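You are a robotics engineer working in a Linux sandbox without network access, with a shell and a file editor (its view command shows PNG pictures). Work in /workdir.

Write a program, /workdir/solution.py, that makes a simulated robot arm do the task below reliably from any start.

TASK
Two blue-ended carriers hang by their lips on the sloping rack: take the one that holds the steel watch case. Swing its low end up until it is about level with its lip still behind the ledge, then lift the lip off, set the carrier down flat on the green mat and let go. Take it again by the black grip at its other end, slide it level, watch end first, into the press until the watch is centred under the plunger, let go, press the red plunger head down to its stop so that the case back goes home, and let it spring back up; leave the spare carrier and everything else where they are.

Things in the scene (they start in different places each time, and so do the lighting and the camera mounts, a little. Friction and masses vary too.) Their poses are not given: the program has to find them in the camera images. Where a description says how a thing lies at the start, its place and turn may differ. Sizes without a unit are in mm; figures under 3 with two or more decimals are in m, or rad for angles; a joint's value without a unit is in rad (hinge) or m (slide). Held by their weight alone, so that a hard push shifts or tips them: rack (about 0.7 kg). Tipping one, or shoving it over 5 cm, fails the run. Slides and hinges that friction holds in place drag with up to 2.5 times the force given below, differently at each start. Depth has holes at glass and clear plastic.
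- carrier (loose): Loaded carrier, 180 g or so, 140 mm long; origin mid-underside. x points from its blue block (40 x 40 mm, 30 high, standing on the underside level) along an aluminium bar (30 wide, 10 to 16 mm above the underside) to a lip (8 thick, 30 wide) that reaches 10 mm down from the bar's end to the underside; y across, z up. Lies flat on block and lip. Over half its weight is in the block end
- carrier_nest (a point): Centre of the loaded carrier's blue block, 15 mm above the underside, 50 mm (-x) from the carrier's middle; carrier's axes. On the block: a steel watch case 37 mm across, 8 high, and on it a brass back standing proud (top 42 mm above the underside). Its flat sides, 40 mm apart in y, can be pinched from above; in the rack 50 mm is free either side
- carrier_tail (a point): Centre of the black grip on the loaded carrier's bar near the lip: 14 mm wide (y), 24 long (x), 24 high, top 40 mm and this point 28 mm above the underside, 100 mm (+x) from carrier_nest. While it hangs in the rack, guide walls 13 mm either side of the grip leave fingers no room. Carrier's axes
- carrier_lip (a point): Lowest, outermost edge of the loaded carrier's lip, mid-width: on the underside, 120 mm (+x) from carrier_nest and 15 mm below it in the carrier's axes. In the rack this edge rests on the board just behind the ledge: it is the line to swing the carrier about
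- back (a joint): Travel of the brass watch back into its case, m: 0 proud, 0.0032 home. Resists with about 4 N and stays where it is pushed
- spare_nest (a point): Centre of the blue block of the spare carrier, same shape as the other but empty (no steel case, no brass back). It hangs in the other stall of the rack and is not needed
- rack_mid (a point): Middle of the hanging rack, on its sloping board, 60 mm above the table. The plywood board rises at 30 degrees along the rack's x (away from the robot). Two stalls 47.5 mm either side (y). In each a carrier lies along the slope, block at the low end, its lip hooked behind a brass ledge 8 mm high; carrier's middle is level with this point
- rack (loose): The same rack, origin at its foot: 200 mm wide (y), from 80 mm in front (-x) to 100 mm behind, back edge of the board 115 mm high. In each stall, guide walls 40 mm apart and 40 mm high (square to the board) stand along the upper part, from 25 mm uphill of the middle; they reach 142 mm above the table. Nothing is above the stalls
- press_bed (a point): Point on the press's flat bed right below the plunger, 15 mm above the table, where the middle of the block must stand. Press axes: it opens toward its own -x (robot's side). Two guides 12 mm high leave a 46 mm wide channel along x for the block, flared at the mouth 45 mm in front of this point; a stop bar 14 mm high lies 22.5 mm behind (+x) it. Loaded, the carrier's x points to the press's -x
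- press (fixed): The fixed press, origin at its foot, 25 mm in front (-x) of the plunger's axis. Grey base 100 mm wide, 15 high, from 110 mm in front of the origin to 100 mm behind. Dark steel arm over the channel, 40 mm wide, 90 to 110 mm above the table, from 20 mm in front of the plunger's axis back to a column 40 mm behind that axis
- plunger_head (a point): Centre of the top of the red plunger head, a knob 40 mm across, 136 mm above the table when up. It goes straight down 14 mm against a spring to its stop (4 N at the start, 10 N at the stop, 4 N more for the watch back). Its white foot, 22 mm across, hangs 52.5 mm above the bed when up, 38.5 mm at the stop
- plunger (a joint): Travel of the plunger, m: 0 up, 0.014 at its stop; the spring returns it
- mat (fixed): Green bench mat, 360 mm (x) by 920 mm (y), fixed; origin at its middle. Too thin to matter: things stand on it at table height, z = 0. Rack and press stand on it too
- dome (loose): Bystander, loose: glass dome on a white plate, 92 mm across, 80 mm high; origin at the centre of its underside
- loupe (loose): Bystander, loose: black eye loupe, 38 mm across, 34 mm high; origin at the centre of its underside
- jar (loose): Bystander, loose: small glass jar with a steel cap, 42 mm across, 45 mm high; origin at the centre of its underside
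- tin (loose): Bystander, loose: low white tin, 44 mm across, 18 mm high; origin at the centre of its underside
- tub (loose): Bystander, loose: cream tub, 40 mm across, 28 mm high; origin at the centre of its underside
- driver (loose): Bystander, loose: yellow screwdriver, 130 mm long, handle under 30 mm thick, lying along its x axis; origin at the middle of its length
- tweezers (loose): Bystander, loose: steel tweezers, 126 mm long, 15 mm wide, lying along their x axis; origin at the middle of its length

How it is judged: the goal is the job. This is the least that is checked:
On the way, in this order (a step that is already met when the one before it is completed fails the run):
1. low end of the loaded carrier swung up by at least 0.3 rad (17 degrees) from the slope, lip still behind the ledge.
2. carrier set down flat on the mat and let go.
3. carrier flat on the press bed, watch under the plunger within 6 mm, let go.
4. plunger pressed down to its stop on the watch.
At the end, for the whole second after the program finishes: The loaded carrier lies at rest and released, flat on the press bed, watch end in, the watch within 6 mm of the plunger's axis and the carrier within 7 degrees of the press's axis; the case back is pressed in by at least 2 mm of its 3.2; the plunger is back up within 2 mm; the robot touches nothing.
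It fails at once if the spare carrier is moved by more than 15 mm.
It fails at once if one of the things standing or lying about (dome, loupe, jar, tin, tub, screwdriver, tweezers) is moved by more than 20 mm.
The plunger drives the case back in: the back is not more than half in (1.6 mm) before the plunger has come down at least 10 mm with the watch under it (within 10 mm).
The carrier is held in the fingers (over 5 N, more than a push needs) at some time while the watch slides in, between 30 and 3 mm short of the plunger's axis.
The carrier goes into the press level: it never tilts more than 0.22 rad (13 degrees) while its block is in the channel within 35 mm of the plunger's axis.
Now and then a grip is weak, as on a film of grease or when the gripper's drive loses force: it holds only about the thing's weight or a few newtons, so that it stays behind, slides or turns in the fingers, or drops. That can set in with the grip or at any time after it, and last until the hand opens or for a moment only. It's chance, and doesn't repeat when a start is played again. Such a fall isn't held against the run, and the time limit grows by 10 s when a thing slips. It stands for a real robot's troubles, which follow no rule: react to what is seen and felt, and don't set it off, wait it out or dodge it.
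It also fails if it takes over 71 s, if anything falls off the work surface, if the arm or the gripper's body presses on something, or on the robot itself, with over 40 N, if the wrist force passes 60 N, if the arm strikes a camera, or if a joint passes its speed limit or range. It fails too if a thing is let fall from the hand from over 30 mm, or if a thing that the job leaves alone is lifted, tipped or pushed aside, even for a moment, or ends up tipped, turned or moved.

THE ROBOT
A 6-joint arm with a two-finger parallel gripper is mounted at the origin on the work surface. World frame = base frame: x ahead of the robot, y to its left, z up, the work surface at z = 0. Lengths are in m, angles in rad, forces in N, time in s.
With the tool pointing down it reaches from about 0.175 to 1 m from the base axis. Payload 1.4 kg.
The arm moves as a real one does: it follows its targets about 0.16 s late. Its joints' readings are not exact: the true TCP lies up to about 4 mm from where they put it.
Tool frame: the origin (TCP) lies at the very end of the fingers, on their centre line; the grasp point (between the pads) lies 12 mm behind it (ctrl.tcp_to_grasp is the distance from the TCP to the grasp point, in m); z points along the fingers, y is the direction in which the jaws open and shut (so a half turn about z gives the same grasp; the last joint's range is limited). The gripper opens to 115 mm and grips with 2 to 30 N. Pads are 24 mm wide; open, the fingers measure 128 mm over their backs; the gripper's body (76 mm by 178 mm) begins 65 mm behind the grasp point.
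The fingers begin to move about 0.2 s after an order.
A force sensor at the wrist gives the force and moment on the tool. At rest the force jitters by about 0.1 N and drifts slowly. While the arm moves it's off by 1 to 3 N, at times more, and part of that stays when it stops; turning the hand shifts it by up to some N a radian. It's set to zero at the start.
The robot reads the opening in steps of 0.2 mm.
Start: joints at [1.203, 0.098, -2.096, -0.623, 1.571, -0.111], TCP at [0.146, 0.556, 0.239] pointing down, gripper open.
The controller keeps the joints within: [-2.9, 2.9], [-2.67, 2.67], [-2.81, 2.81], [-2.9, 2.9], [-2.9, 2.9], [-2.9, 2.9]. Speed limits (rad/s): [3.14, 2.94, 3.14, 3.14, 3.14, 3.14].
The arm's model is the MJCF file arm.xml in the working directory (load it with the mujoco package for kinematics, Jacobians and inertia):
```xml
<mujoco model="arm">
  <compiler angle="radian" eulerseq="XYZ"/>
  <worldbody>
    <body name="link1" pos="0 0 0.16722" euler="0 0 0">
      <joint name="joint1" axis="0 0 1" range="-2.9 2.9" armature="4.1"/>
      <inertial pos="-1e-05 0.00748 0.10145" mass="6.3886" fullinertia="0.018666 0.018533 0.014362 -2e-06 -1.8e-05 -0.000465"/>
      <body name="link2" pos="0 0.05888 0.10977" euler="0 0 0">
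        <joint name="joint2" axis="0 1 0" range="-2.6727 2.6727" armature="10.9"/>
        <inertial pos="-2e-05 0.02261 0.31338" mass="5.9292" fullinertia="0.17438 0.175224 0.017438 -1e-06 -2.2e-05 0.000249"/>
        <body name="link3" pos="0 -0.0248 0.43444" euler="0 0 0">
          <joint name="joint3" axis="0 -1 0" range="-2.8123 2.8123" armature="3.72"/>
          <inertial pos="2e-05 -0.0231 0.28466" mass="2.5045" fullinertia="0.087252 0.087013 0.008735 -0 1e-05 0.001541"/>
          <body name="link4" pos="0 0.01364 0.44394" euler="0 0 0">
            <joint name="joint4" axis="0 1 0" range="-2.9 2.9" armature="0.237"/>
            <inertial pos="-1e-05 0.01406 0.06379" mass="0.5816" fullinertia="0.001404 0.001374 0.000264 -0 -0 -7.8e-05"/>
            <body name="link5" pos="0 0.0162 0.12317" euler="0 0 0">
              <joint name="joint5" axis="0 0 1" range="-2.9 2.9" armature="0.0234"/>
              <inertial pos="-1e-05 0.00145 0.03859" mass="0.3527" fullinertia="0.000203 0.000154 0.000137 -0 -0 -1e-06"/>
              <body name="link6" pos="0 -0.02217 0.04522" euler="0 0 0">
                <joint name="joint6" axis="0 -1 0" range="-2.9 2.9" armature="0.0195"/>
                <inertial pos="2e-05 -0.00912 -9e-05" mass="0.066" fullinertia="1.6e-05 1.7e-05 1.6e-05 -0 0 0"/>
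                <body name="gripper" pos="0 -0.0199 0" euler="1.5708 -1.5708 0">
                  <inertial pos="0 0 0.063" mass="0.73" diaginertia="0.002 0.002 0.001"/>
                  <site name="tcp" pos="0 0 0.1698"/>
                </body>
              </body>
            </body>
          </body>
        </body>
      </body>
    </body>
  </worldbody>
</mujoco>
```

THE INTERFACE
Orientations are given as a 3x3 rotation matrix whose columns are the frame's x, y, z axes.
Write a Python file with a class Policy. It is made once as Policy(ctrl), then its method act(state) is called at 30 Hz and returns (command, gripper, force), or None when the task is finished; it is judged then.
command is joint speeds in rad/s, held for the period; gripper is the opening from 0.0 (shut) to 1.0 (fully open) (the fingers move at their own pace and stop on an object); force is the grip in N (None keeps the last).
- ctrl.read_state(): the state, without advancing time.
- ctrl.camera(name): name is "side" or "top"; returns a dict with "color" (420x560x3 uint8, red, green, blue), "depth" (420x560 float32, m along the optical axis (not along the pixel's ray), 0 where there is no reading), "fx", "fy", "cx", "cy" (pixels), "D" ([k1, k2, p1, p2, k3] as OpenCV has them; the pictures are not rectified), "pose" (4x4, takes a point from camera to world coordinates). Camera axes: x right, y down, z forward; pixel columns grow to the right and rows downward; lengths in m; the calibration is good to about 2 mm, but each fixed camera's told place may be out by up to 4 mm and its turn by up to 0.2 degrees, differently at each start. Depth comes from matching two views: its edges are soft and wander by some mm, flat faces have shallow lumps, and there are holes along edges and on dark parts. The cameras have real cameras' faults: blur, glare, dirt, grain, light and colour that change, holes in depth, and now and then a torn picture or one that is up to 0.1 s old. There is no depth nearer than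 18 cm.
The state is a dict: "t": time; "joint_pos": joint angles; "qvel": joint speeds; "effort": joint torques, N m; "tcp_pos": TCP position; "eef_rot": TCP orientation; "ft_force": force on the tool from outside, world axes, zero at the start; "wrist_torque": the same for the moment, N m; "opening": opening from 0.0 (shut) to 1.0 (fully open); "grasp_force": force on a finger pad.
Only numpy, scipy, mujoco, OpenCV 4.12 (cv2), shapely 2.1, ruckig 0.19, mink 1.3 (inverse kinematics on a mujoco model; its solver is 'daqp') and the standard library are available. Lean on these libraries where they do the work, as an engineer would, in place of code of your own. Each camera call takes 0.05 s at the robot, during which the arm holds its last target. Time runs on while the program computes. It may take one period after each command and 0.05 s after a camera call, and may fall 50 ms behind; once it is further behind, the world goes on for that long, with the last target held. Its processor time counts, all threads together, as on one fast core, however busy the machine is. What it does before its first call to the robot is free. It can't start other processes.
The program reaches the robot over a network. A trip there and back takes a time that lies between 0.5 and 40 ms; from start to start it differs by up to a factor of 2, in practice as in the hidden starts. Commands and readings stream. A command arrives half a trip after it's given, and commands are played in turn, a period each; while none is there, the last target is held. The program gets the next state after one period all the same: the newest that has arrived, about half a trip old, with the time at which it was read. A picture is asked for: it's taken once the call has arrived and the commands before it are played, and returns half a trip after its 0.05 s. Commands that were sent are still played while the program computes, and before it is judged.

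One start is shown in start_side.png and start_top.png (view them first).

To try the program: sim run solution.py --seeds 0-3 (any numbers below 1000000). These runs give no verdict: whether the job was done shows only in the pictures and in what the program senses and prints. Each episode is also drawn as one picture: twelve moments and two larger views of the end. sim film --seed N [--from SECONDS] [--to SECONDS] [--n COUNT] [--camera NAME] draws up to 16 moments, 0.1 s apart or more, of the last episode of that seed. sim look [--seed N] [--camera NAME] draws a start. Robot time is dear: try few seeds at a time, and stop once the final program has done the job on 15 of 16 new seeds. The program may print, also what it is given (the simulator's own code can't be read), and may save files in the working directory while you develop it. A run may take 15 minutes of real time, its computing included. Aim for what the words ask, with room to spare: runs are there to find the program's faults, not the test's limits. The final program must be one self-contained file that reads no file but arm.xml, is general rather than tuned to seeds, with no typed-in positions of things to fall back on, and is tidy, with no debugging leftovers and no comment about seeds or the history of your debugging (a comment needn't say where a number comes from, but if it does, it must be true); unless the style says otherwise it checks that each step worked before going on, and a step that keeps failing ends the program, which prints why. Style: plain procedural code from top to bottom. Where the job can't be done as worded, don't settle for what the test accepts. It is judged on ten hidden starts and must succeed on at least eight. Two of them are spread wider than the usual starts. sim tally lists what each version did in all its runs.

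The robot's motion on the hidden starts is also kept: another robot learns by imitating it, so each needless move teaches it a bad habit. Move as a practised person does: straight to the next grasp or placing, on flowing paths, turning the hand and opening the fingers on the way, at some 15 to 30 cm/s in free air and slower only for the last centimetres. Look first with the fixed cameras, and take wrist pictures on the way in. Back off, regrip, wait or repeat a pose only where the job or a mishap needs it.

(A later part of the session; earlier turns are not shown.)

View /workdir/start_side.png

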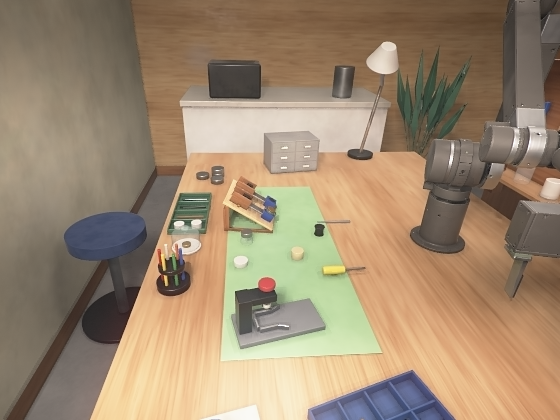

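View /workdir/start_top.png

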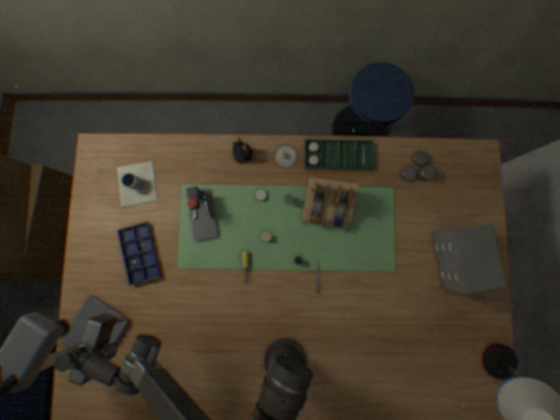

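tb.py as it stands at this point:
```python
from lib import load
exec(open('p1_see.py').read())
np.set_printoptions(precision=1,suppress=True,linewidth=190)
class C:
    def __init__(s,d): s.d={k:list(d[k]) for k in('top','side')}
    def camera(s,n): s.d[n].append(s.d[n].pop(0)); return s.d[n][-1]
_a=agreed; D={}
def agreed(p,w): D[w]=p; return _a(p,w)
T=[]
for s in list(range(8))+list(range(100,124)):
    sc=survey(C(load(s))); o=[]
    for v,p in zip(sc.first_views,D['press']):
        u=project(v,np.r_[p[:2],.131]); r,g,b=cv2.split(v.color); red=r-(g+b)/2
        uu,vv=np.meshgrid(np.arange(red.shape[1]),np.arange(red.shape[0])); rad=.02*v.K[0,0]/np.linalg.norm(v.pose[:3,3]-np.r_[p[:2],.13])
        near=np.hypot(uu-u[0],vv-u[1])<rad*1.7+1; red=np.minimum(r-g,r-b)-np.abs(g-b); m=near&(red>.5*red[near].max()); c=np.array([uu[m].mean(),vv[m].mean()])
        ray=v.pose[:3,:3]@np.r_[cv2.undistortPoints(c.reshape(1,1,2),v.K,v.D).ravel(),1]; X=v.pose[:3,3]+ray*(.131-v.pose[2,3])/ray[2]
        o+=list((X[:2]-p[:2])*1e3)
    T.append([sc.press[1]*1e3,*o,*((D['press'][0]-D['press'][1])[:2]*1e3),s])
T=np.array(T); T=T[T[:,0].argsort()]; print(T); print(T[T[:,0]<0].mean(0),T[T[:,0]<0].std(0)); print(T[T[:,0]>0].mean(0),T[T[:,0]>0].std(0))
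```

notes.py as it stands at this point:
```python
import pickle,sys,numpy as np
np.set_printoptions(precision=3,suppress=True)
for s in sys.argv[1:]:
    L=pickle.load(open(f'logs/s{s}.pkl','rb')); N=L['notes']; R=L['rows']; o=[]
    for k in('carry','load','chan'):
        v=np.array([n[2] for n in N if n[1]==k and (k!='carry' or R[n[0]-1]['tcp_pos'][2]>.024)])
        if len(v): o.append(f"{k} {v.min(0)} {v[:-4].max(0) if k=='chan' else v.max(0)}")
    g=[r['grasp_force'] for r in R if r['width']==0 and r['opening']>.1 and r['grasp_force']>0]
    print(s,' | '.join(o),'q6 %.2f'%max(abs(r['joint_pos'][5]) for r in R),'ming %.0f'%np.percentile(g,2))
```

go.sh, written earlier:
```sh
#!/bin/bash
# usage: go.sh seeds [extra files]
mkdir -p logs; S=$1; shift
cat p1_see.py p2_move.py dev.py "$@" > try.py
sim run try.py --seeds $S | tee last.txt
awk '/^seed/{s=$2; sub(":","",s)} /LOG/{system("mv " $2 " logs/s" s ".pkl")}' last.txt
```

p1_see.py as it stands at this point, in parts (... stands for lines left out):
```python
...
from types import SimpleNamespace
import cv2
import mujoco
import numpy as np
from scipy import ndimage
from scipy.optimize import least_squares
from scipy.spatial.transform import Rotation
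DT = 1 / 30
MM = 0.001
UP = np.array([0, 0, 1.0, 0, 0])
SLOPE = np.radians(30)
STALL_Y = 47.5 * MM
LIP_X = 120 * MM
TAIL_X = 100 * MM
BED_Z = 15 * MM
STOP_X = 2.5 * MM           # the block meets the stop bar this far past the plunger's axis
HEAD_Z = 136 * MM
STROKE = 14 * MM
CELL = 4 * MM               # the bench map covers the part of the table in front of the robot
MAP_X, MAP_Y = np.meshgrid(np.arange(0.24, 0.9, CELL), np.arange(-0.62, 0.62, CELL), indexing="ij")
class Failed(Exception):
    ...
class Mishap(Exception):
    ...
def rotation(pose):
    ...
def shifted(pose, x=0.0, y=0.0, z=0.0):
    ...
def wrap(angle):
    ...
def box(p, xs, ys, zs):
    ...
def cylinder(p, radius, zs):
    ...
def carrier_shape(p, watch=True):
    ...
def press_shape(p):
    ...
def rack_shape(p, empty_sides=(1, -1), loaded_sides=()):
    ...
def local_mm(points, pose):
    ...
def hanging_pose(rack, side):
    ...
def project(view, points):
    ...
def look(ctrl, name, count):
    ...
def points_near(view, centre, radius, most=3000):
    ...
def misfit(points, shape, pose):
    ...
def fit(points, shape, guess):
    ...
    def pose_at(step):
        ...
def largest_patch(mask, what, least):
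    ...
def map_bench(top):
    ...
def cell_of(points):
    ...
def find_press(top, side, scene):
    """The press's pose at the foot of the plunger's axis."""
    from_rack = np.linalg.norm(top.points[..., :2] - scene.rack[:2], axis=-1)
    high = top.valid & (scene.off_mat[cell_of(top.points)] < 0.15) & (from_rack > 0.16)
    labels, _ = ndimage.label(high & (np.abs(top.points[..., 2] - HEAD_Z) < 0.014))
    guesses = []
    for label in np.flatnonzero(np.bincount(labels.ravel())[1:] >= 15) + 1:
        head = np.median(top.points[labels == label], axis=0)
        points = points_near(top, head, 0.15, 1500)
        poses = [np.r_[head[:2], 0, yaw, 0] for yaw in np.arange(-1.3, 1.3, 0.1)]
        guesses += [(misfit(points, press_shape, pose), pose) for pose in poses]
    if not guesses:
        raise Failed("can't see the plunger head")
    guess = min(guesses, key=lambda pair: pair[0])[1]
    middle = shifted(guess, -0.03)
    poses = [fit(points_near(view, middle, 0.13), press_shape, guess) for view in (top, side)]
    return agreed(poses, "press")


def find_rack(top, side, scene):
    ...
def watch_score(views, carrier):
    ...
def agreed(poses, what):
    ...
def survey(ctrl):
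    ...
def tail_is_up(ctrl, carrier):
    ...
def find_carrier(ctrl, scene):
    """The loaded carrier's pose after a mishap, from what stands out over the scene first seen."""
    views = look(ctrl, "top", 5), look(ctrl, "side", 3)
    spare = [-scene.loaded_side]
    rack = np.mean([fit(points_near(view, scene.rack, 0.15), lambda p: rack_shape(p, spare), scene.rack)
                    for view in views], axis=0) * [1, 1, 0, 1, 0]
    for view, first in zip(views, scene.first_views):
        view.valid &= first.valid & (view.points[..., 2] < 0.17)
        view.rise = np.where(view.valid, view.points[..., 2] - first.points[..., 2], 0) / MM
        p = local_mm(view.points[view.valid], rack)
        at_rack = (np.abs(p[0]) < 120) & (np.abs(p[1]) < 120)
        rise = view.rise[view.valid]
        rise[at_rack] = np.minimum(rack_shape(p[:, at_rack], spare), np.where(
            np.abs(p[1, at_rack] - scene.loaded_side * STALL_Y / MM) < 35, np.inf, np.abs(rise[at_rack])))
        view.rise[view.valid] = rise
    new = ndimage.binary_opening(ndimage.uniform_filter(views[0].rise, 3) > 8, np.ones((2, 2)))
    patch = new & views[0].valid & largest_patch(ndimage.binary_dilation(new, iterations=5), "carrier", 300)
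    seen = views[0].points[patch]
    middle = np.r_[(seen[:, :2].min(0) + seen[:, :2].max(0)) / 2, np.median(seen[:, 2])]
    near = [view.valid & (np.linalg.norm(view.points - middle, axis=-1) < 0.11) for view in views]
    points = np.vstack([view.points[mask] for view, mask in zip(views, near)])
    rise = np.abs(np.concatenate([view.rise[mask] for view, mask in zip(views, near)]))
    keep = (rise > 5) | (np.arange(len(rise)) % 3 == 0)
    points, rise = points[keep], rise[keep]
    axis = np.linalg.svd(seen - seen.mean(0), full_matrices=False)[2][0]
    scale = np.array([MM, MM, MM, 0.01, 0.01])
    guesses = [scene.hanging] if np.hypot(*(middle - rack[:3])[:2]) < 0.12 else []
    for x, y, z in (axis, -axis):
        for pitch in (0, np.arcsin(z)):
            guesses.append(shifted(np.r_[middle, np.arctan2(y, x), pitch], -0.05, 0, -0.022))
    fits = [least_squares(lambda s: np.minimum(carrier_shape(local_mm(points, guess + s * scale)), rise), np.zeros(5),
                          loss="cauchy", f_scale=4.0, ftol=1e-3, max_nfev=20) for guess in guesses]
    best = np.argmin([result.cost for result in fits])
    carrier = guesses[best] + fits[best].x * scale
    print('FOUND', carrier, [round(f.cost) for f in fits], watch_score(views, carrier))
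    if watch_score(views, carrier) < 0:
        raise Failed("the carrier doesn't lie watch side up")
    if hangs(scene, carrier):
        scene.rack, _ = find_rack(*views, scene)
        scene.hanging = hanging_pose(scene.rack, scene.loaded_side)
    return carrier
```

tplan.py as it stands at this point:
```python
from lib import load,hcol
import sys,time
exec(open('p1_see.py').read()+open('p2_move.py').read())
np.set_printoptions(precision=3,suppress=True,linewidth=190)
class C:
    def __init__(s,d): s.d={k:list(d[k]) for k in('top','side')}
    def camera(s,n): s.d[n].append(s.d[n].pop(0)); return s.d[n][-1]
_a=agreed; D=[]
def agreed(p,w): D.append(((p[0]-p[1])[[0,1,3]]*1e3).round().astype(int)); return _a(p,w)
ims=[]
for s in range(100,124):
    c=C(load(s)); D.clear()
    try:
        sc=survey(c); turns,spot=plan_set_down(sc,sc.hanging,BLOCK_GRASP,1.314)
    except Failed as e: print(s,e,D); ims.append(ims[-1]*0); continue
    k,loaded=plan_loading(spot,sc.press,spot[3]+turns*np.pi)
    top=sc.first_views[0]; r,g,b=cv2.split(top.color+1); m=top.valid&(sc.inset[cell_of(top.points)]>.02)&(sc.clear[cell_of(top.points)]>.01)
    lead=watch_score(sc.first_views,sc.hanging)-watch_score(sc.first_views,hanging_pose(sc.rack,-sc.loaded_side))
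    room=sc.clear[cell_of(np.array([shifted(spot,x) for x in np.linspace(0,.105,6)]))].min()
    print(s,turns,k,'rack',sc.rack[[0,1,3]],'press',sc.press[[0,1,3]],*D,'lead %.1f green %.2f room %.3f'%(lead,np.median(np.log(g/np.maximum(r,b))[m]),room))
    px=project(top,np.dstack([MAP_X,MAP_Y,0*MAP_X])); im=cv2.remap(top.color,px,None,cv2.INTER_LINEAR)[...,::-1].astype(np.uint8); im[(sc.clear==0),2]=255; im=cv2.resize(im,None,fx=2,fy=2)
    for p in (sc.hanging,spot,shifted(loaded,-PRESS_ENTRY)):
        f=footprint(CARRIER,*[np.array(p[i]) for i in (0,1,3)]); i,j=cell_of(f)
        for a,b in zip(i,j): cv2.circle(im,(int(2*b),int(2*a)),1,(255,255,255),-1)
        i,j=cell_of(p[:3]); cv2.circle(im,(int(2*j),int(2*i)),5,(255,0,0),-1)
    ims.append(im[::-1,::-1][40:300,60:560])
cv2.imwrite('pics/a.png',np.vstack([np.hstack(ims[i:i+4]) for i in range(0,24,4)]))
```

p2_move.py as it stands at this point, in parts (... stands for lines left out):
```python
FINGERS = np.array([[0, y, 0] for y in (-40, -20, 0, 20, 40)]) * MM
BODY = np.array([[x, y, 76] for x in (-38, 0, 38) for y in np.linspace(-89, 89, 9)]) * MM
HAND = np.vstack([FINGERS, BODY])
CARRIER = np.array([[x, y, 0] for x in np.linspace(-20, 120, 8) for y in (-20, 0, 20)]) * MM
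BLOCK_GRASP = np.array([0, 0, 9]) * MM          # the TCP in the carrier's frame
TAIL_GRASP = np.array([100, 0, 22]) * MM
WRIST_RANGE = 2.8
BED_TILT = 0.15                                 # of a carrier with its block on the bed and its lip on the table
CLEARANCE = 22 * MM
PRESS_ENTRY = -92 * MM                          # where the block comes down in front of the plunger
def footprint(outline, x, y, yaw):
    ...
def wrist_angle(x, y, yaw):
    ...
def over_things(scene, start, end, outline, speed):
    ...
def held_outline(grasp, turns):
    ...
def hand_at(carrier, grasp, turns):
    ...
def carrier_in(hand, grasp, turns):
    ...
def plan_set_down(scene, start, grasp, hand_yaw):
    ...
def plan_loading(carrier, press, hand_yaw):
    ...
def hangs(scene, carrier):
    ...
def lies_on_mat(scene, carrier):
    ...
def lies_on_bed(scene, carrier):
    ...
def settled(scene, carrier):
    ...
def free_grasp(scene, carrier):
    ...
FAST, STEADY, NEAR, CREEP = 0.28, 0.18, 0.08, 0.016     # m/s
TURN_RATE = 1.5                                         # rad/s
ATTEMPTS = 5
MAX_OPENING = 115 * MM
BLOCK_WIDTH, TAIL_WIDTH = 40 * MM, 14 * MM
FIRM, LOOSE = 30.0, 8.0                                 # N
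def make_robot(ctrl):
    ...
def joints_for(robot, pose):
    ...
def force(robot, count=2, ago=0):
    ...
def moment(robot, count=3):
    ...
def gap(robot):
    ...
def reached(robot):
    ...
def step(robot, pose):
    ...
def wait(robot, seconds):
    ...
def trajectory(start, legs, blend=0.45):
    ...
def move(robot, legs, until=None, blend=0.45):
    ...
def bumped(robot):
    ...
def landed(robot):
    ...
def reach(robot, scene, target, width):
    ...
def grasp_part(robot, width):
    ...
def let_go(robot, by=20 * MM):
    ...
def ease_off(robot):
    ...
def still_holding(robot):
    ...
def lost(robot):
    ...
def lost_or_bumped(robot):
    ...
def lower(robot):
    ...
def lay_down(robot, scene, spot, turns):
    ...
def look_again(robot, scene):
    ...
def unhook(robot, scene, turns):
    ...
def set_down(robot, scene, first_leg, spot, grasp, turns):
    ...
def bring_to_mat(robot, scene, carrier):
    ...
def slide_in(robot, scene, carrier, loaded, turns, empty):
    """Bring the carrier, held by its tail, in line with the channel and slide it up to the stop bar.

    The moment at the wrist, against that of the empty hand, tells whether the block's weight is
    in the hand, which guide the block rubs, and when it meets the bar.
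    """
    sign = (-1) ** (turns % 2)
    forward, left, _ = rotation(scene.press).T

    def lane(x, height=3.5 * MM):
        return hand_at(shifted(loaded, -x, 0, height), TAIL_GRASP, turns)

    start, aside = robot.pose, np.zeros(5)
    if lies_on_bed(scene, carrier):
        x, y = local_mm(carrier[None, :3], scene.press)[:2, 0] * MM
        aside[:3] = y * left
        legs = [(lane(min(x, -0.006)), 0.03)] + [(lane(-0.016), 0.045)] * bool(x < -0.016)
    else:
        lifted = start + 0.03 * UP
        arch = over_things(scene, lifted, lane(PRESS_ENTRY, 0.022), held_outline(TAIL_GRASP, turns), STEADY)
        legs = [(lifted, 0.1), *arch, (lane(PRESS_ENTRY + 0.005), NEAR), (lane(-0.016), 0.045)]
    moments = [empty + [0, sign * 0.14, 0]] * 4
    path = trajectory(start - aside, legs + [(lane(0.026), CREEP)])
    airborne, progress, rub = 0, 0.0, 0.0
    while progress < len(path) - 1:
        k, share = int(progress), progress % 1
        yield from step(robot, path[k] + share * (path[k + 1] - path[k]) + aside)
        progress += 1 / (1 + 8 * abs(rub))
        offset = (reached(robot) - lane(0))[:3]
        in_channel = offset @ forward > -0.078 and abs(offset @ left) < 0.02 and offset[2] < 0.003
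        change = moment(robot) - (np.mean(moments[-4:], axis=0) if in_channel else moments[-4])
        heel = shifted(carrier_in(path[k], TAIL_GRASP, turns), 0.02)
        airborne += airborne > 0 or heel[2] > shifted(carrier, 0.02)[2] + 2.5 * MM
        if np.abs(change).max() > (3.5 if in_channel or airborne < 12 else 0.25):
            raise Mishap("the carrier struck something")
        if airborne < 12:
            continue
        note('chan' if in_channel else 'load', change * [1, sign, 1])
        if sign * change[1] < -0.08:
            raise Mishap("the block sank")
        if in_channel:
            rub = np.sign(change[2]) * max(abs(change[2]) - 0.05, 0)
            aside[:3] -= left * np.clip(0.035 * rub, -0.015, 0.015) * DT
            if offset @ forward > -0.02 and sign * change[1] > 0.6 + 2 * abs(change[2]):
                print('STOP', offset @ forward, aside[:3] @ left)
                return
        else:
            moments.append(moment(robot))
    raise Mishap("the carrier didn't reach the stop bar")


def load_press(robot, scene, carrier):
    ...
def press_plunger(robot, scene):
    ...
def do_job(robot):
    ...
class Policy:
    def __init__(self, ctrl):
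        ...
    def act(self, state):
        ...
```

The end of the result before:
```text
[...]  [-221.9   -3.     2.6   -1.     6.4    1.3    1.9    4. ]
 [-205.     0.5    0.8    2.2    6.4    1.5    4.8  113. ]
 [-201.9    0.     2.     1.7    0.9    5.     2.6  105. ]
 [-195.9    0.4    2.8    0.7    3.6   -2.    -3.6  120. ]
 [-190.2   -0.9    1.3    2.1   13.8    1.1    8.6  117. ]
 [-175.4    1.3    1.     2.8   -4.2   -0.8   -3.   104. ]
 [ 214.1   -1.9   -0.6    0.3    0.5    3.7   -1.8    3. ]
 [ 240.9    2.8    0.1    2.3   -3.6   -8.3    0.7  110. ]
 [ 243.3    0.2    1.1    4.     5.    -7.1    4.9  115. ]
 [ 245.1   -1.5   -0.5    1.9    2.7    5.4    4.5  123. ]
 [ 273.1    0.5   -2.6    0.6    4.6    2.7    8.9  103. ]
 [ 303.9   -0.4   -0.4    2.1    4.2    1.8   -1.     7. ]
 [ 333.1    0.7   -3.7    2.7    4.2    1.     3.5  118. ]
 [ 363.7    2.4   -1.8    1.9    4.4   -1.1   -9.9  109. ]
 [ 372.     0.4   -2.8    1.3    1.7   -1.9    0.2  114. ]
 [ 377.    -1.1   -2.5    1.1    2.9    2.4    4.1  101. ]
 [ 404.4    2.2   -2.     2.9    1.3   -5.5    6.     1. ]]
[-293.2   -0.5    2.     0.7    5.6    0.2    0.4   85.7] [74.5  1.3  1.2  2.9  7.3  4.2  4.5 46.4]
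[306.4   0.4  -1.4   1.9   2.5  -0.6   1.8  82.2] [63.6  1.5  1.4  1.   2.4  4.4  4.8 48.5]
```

```bash
cd /workdir; python - <<'E'
s=open('p1_see.py').read()
def sub(a,b,n=1):
    global s
    assert s.count(a)==n,(a,s.count(a)); s=s.replace(a,b)
sub('''    return agreed(poses, "press")
''','''    poses[0][:2] = red_centre(top, poses[0][:2])
    return agreed(poses, "press")


def red_centre(top, near):
    """The plunger's axis from the red of its head, which is sharper than its depth."""
    around = near + np.dstack(np.meshgrid(*[np.arange(-34, 35, 2) * MM] * 2))
    pixels = project(top, np.dstack([around, np.full(around.shape[:2], HEAD_Z - 5 * MM)]))
    r, g, b = cv2.split(cv2.remap(top.color, pixels, None, cv2.INTER_LINEAR))
    red = np.minimum(r - g, r - b) - np.abs(g - b)
    if red.max() < 10:
        return near
    centre = around[red > red.max() / 2].mean(0)
    return centre if np.linalg.norm(centre - near) < 7 * MM else near
''')
sub('''    if watch_score(views, carrier) < 0:
''','''    under_arm = np.linalg.norm((carrier - scene.press)[:2]) < 0.06
    if not under_arm and watch_score(views, carrier) < 0:
''')
open('p1_see.py','w').write(s)
s=open('p2_move.py').read()
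sub("progress += 1 / (1 + 8 * abs(rub))","progress = max(0.0, progress + max(-0.5, 1 - 12 * abs(rub)))")
sub("np.clip(0.035 * rub, -0.015, 0.015)","np.clip(0.07 * rub, -0.018, 0.018)")
sub("(lane(PRESS_ENTRY + 0.005), NEAR), (lane(-0.016), 0.045)]","(lane(PRESS_ENTRY + 0.005), NEAR), (lane(-0.07), 0.06), (lane(-0.016), 0.04)]")
sub("[(lane(-0.016), 0.045)]","[(lane(-0.016), 0.04)]")
sub("    while progress < len(path) - 1:\n","    for _ in range(len(path) + round(3 / DT)):\n")
sub('''        if np.abs(change).max() > (3.5''','''        if progress >= len(path) - 1:
            break
        if np.abs(change).max() > (3.5''')
open('p2_move.py','w').write(s)
E
OMP_NUM_THREADS=1 python tb.py | tail -2
cat > f1.py <<'E'
FAULTS={.404:dict(dy=10),-.254:dict(dy=-9),-.372:dict(),.273:dict()}
E
./go.sh 1,2,100,103 f1.py inj.py | grep -v "press \[\|LOG\|printed\|drawn\|FOUND"; python notes.py 1 2 100 103; python plot.py 2 12 20
```

View /workdir/pics/plot.png

```text
[-292.1   -0.1   -0.1    0.7    5.6   -0.1    2.5   85.7] [74.5  0.3  0.3  2.9  7.3  4.1  4.4 46.4]
[305.7  -0.2   0.1   1.9   2.5  -0.    0.3  82.2] [63.2  0.3  0.2  1.   2.4  3.3  4.8 48.5]
seed 1: ran (36.85 s, 0.42 s of it while the program computed)
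  peaks (forces smoothed over 0.04 s; joint_speed as a share of its limit): {'wrist_N': 33.23, 'joint_speed': 0.5}
    FAULT {'dy': 10}
    Mishap: the grip gave way
    TOPS [np.float64(33.46257130590391), np.float64(31.264463071523227)]
    STOP 0.005757972775253445 -0.00958947170050454
    PRESS 0.13802678928379591 0.013997710619361226 7.075941546117198 16.385914781035797 22.242737286975053
    FOLLOWED 0.0004237598028639933
    Done: the case back is home.
seed 2: ran (24.01 s, 0.12 s of it while the program computed)
  peaks (forces smoothed over 0.04 s; joint_speed as a share of its limit): {'wrist_N': 30.44, 'joint_speed': 0.43}
    FAULT {'dy': -9}
    TOPS [np.float64(32.33082012027808), np.float64(27.440170237867463)]
    STOP -0.004793031025263829 0.006784579270713979
    PRESS 0.1377245714355443 0.013790649930608662 6.574746070039972 14.505001306499132 20.24352376522597
    FOLLOWED 0.00018567830145130304
    Done: the case back is home.
seed 100: ran (26.64 s, 0.15 s of it while the program computed)
  peaks (forces smoothed over 0.04 s; joint_speed as a share of its limit): {'wrist_N': 31.56, 'joint_speed': 0.27}
    FAULT {}
    Mishap: the grip gave way
    TOPS [np.float64(34.14942587358275), np.float64(35.1444258918425)]
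    STOP 0.003041174668863476 0.005376167728550518
    PRESS 0.13819457759609138 0.014060326596190525 7.751919090857941 15.960289293046243 21.051575485230792
    FOLLOWED 0.0009151574871760493
    Done: the case back is home.
seed 103: ran (25.91 s, 0.14 s of it while the program computed)
  peaks (forces smoothed over 0.04 s; joint_speed as a share of its limit): {'wrist_N': 35.39, 'joint_speed': 0.45}
    FAULT {}
    TOPS [np.float64(31.835985326685417), np.float64(22.03627432035493)]
    STOP 0.0036174762567546424 -0.004033907044979149
    PRESS 0.1376119699602378 0.013671029304439614 7.211357869865819 16.480030522649542 23.412439646215894
    FOLLOWED -0.00042139034221549965
    Done: the case back is home.
4 run
1 carry [-0.018 -0.019 -0.024] [0.014 0.028 0.032] | load [-0.028 -0.019 -0.018] [0.022 0.03  0.029] | chan [-0.033 -0.024 -0.006] [1.085 1.195 0.574] q6 2.51 ming 30
2 carry [-0.015 -0.023 -0.02 ] [0.02  0.019 0.018] | load [-0.015 -0.028 -0.021] [0.015 0.032 0.014] | chan [-0.879 -0.012 -0.493] [0.019 0.551 0.022] q6 2.83 ming 30
100 carry [-0.019 -0.023 -0.018] [0.019 0.023 0.026] | load [-0.025 -0.021 -0.02 ] [0.019 0.045 0.026] | chan [-1.009 -0.015 -0.349] [0.008 2.783 0.012] q6 2.22 ming 13
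103 carry [-0.041 -0.044 -0.026] [0.028 0.027 0.046] | load [-0.024 -0.032 -0.033] [0.022 0.079 0.027] | chan [-0.52  -0.026 -0.013] [0.021 1.12  0.294] q6 2.48 ming 29
```

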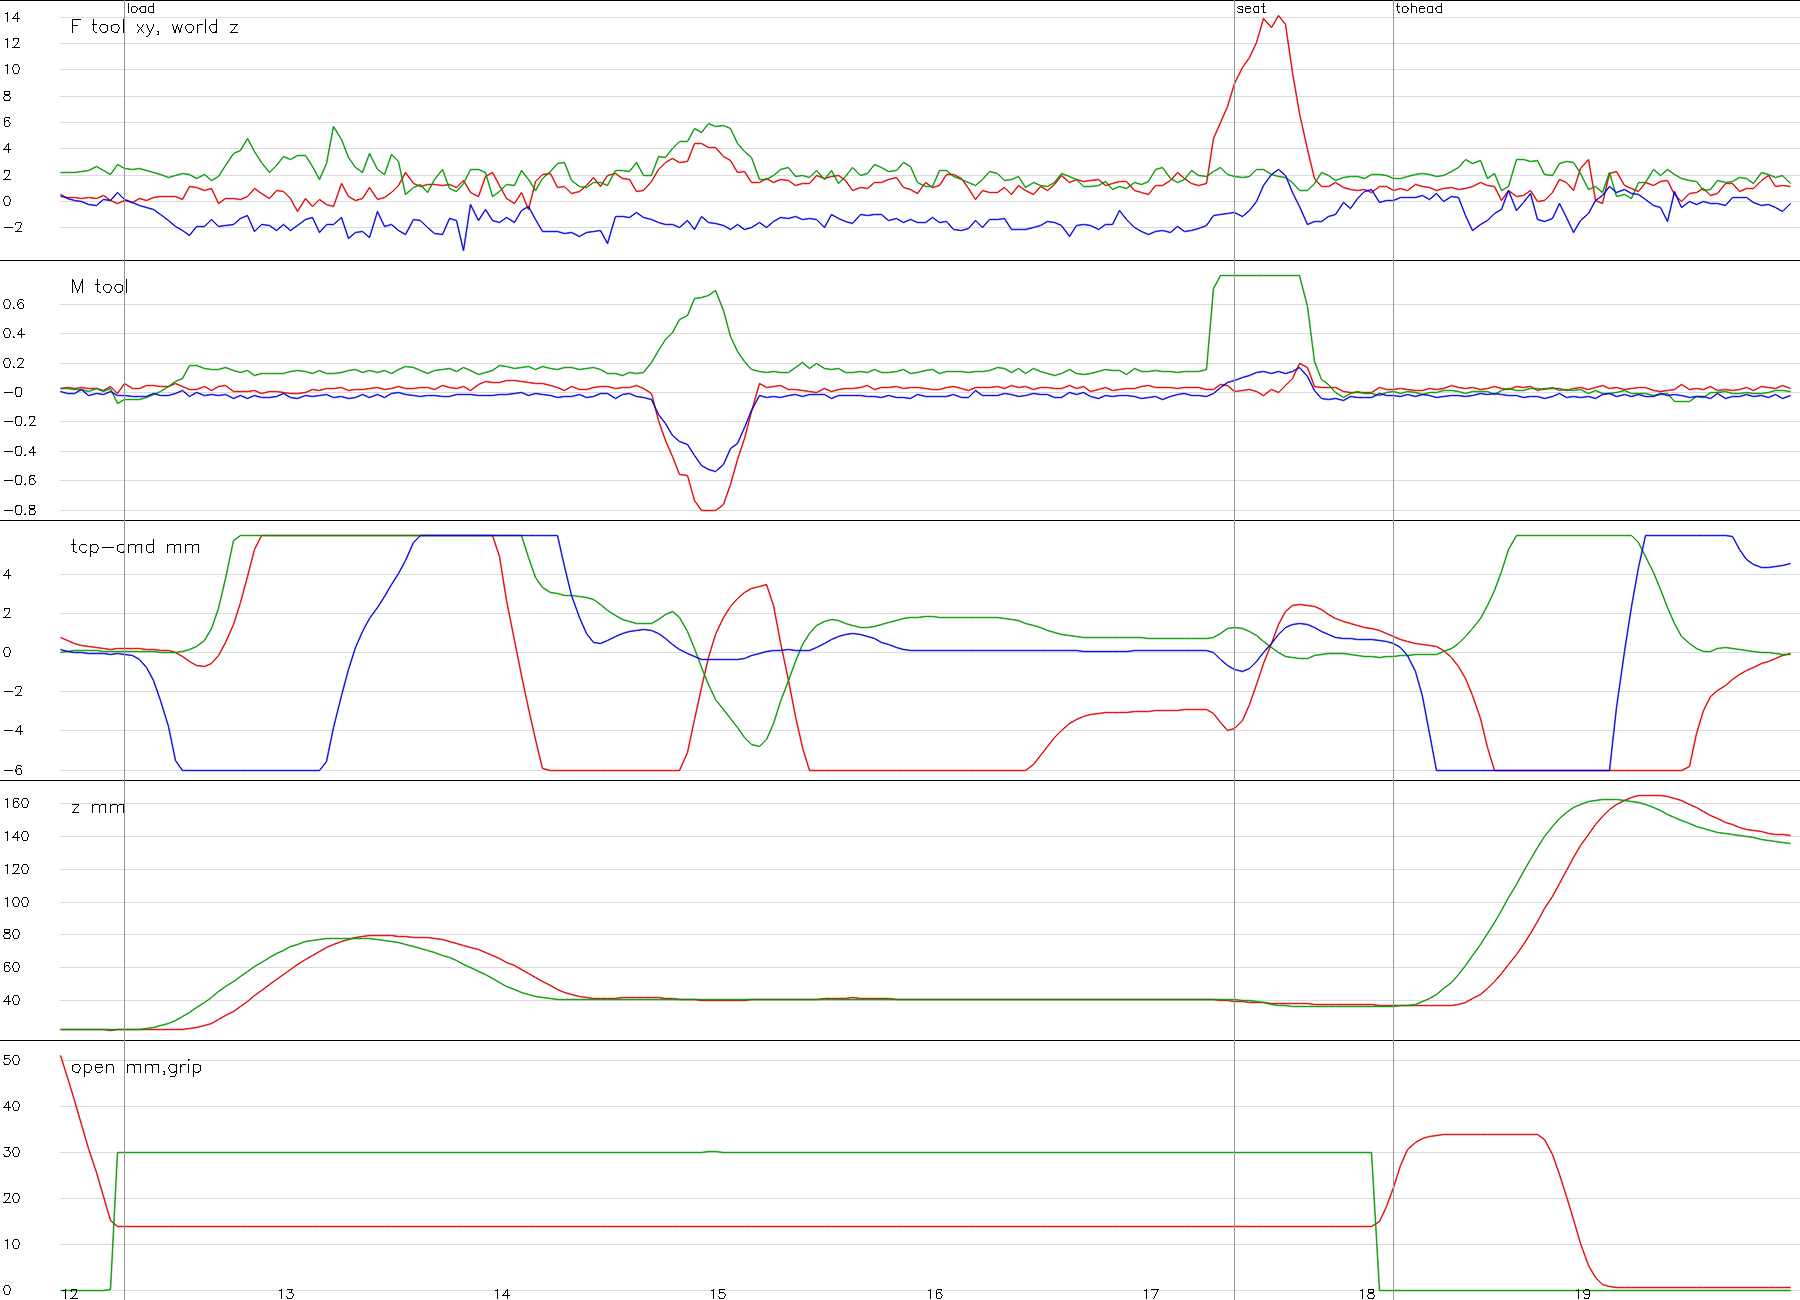

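```bash
cd /workdir; python plot.py 1 4 22; cp pics/plot.png pics/plot1.png; python plot.py 100 2 22; sim film --seed 1 --from 6 --to 12 --n 8
```

View /workdir/pics/plot1.png

View /workdir/pics/plot.png

```text
picture: /workdir/pics/part_1_1.png
```

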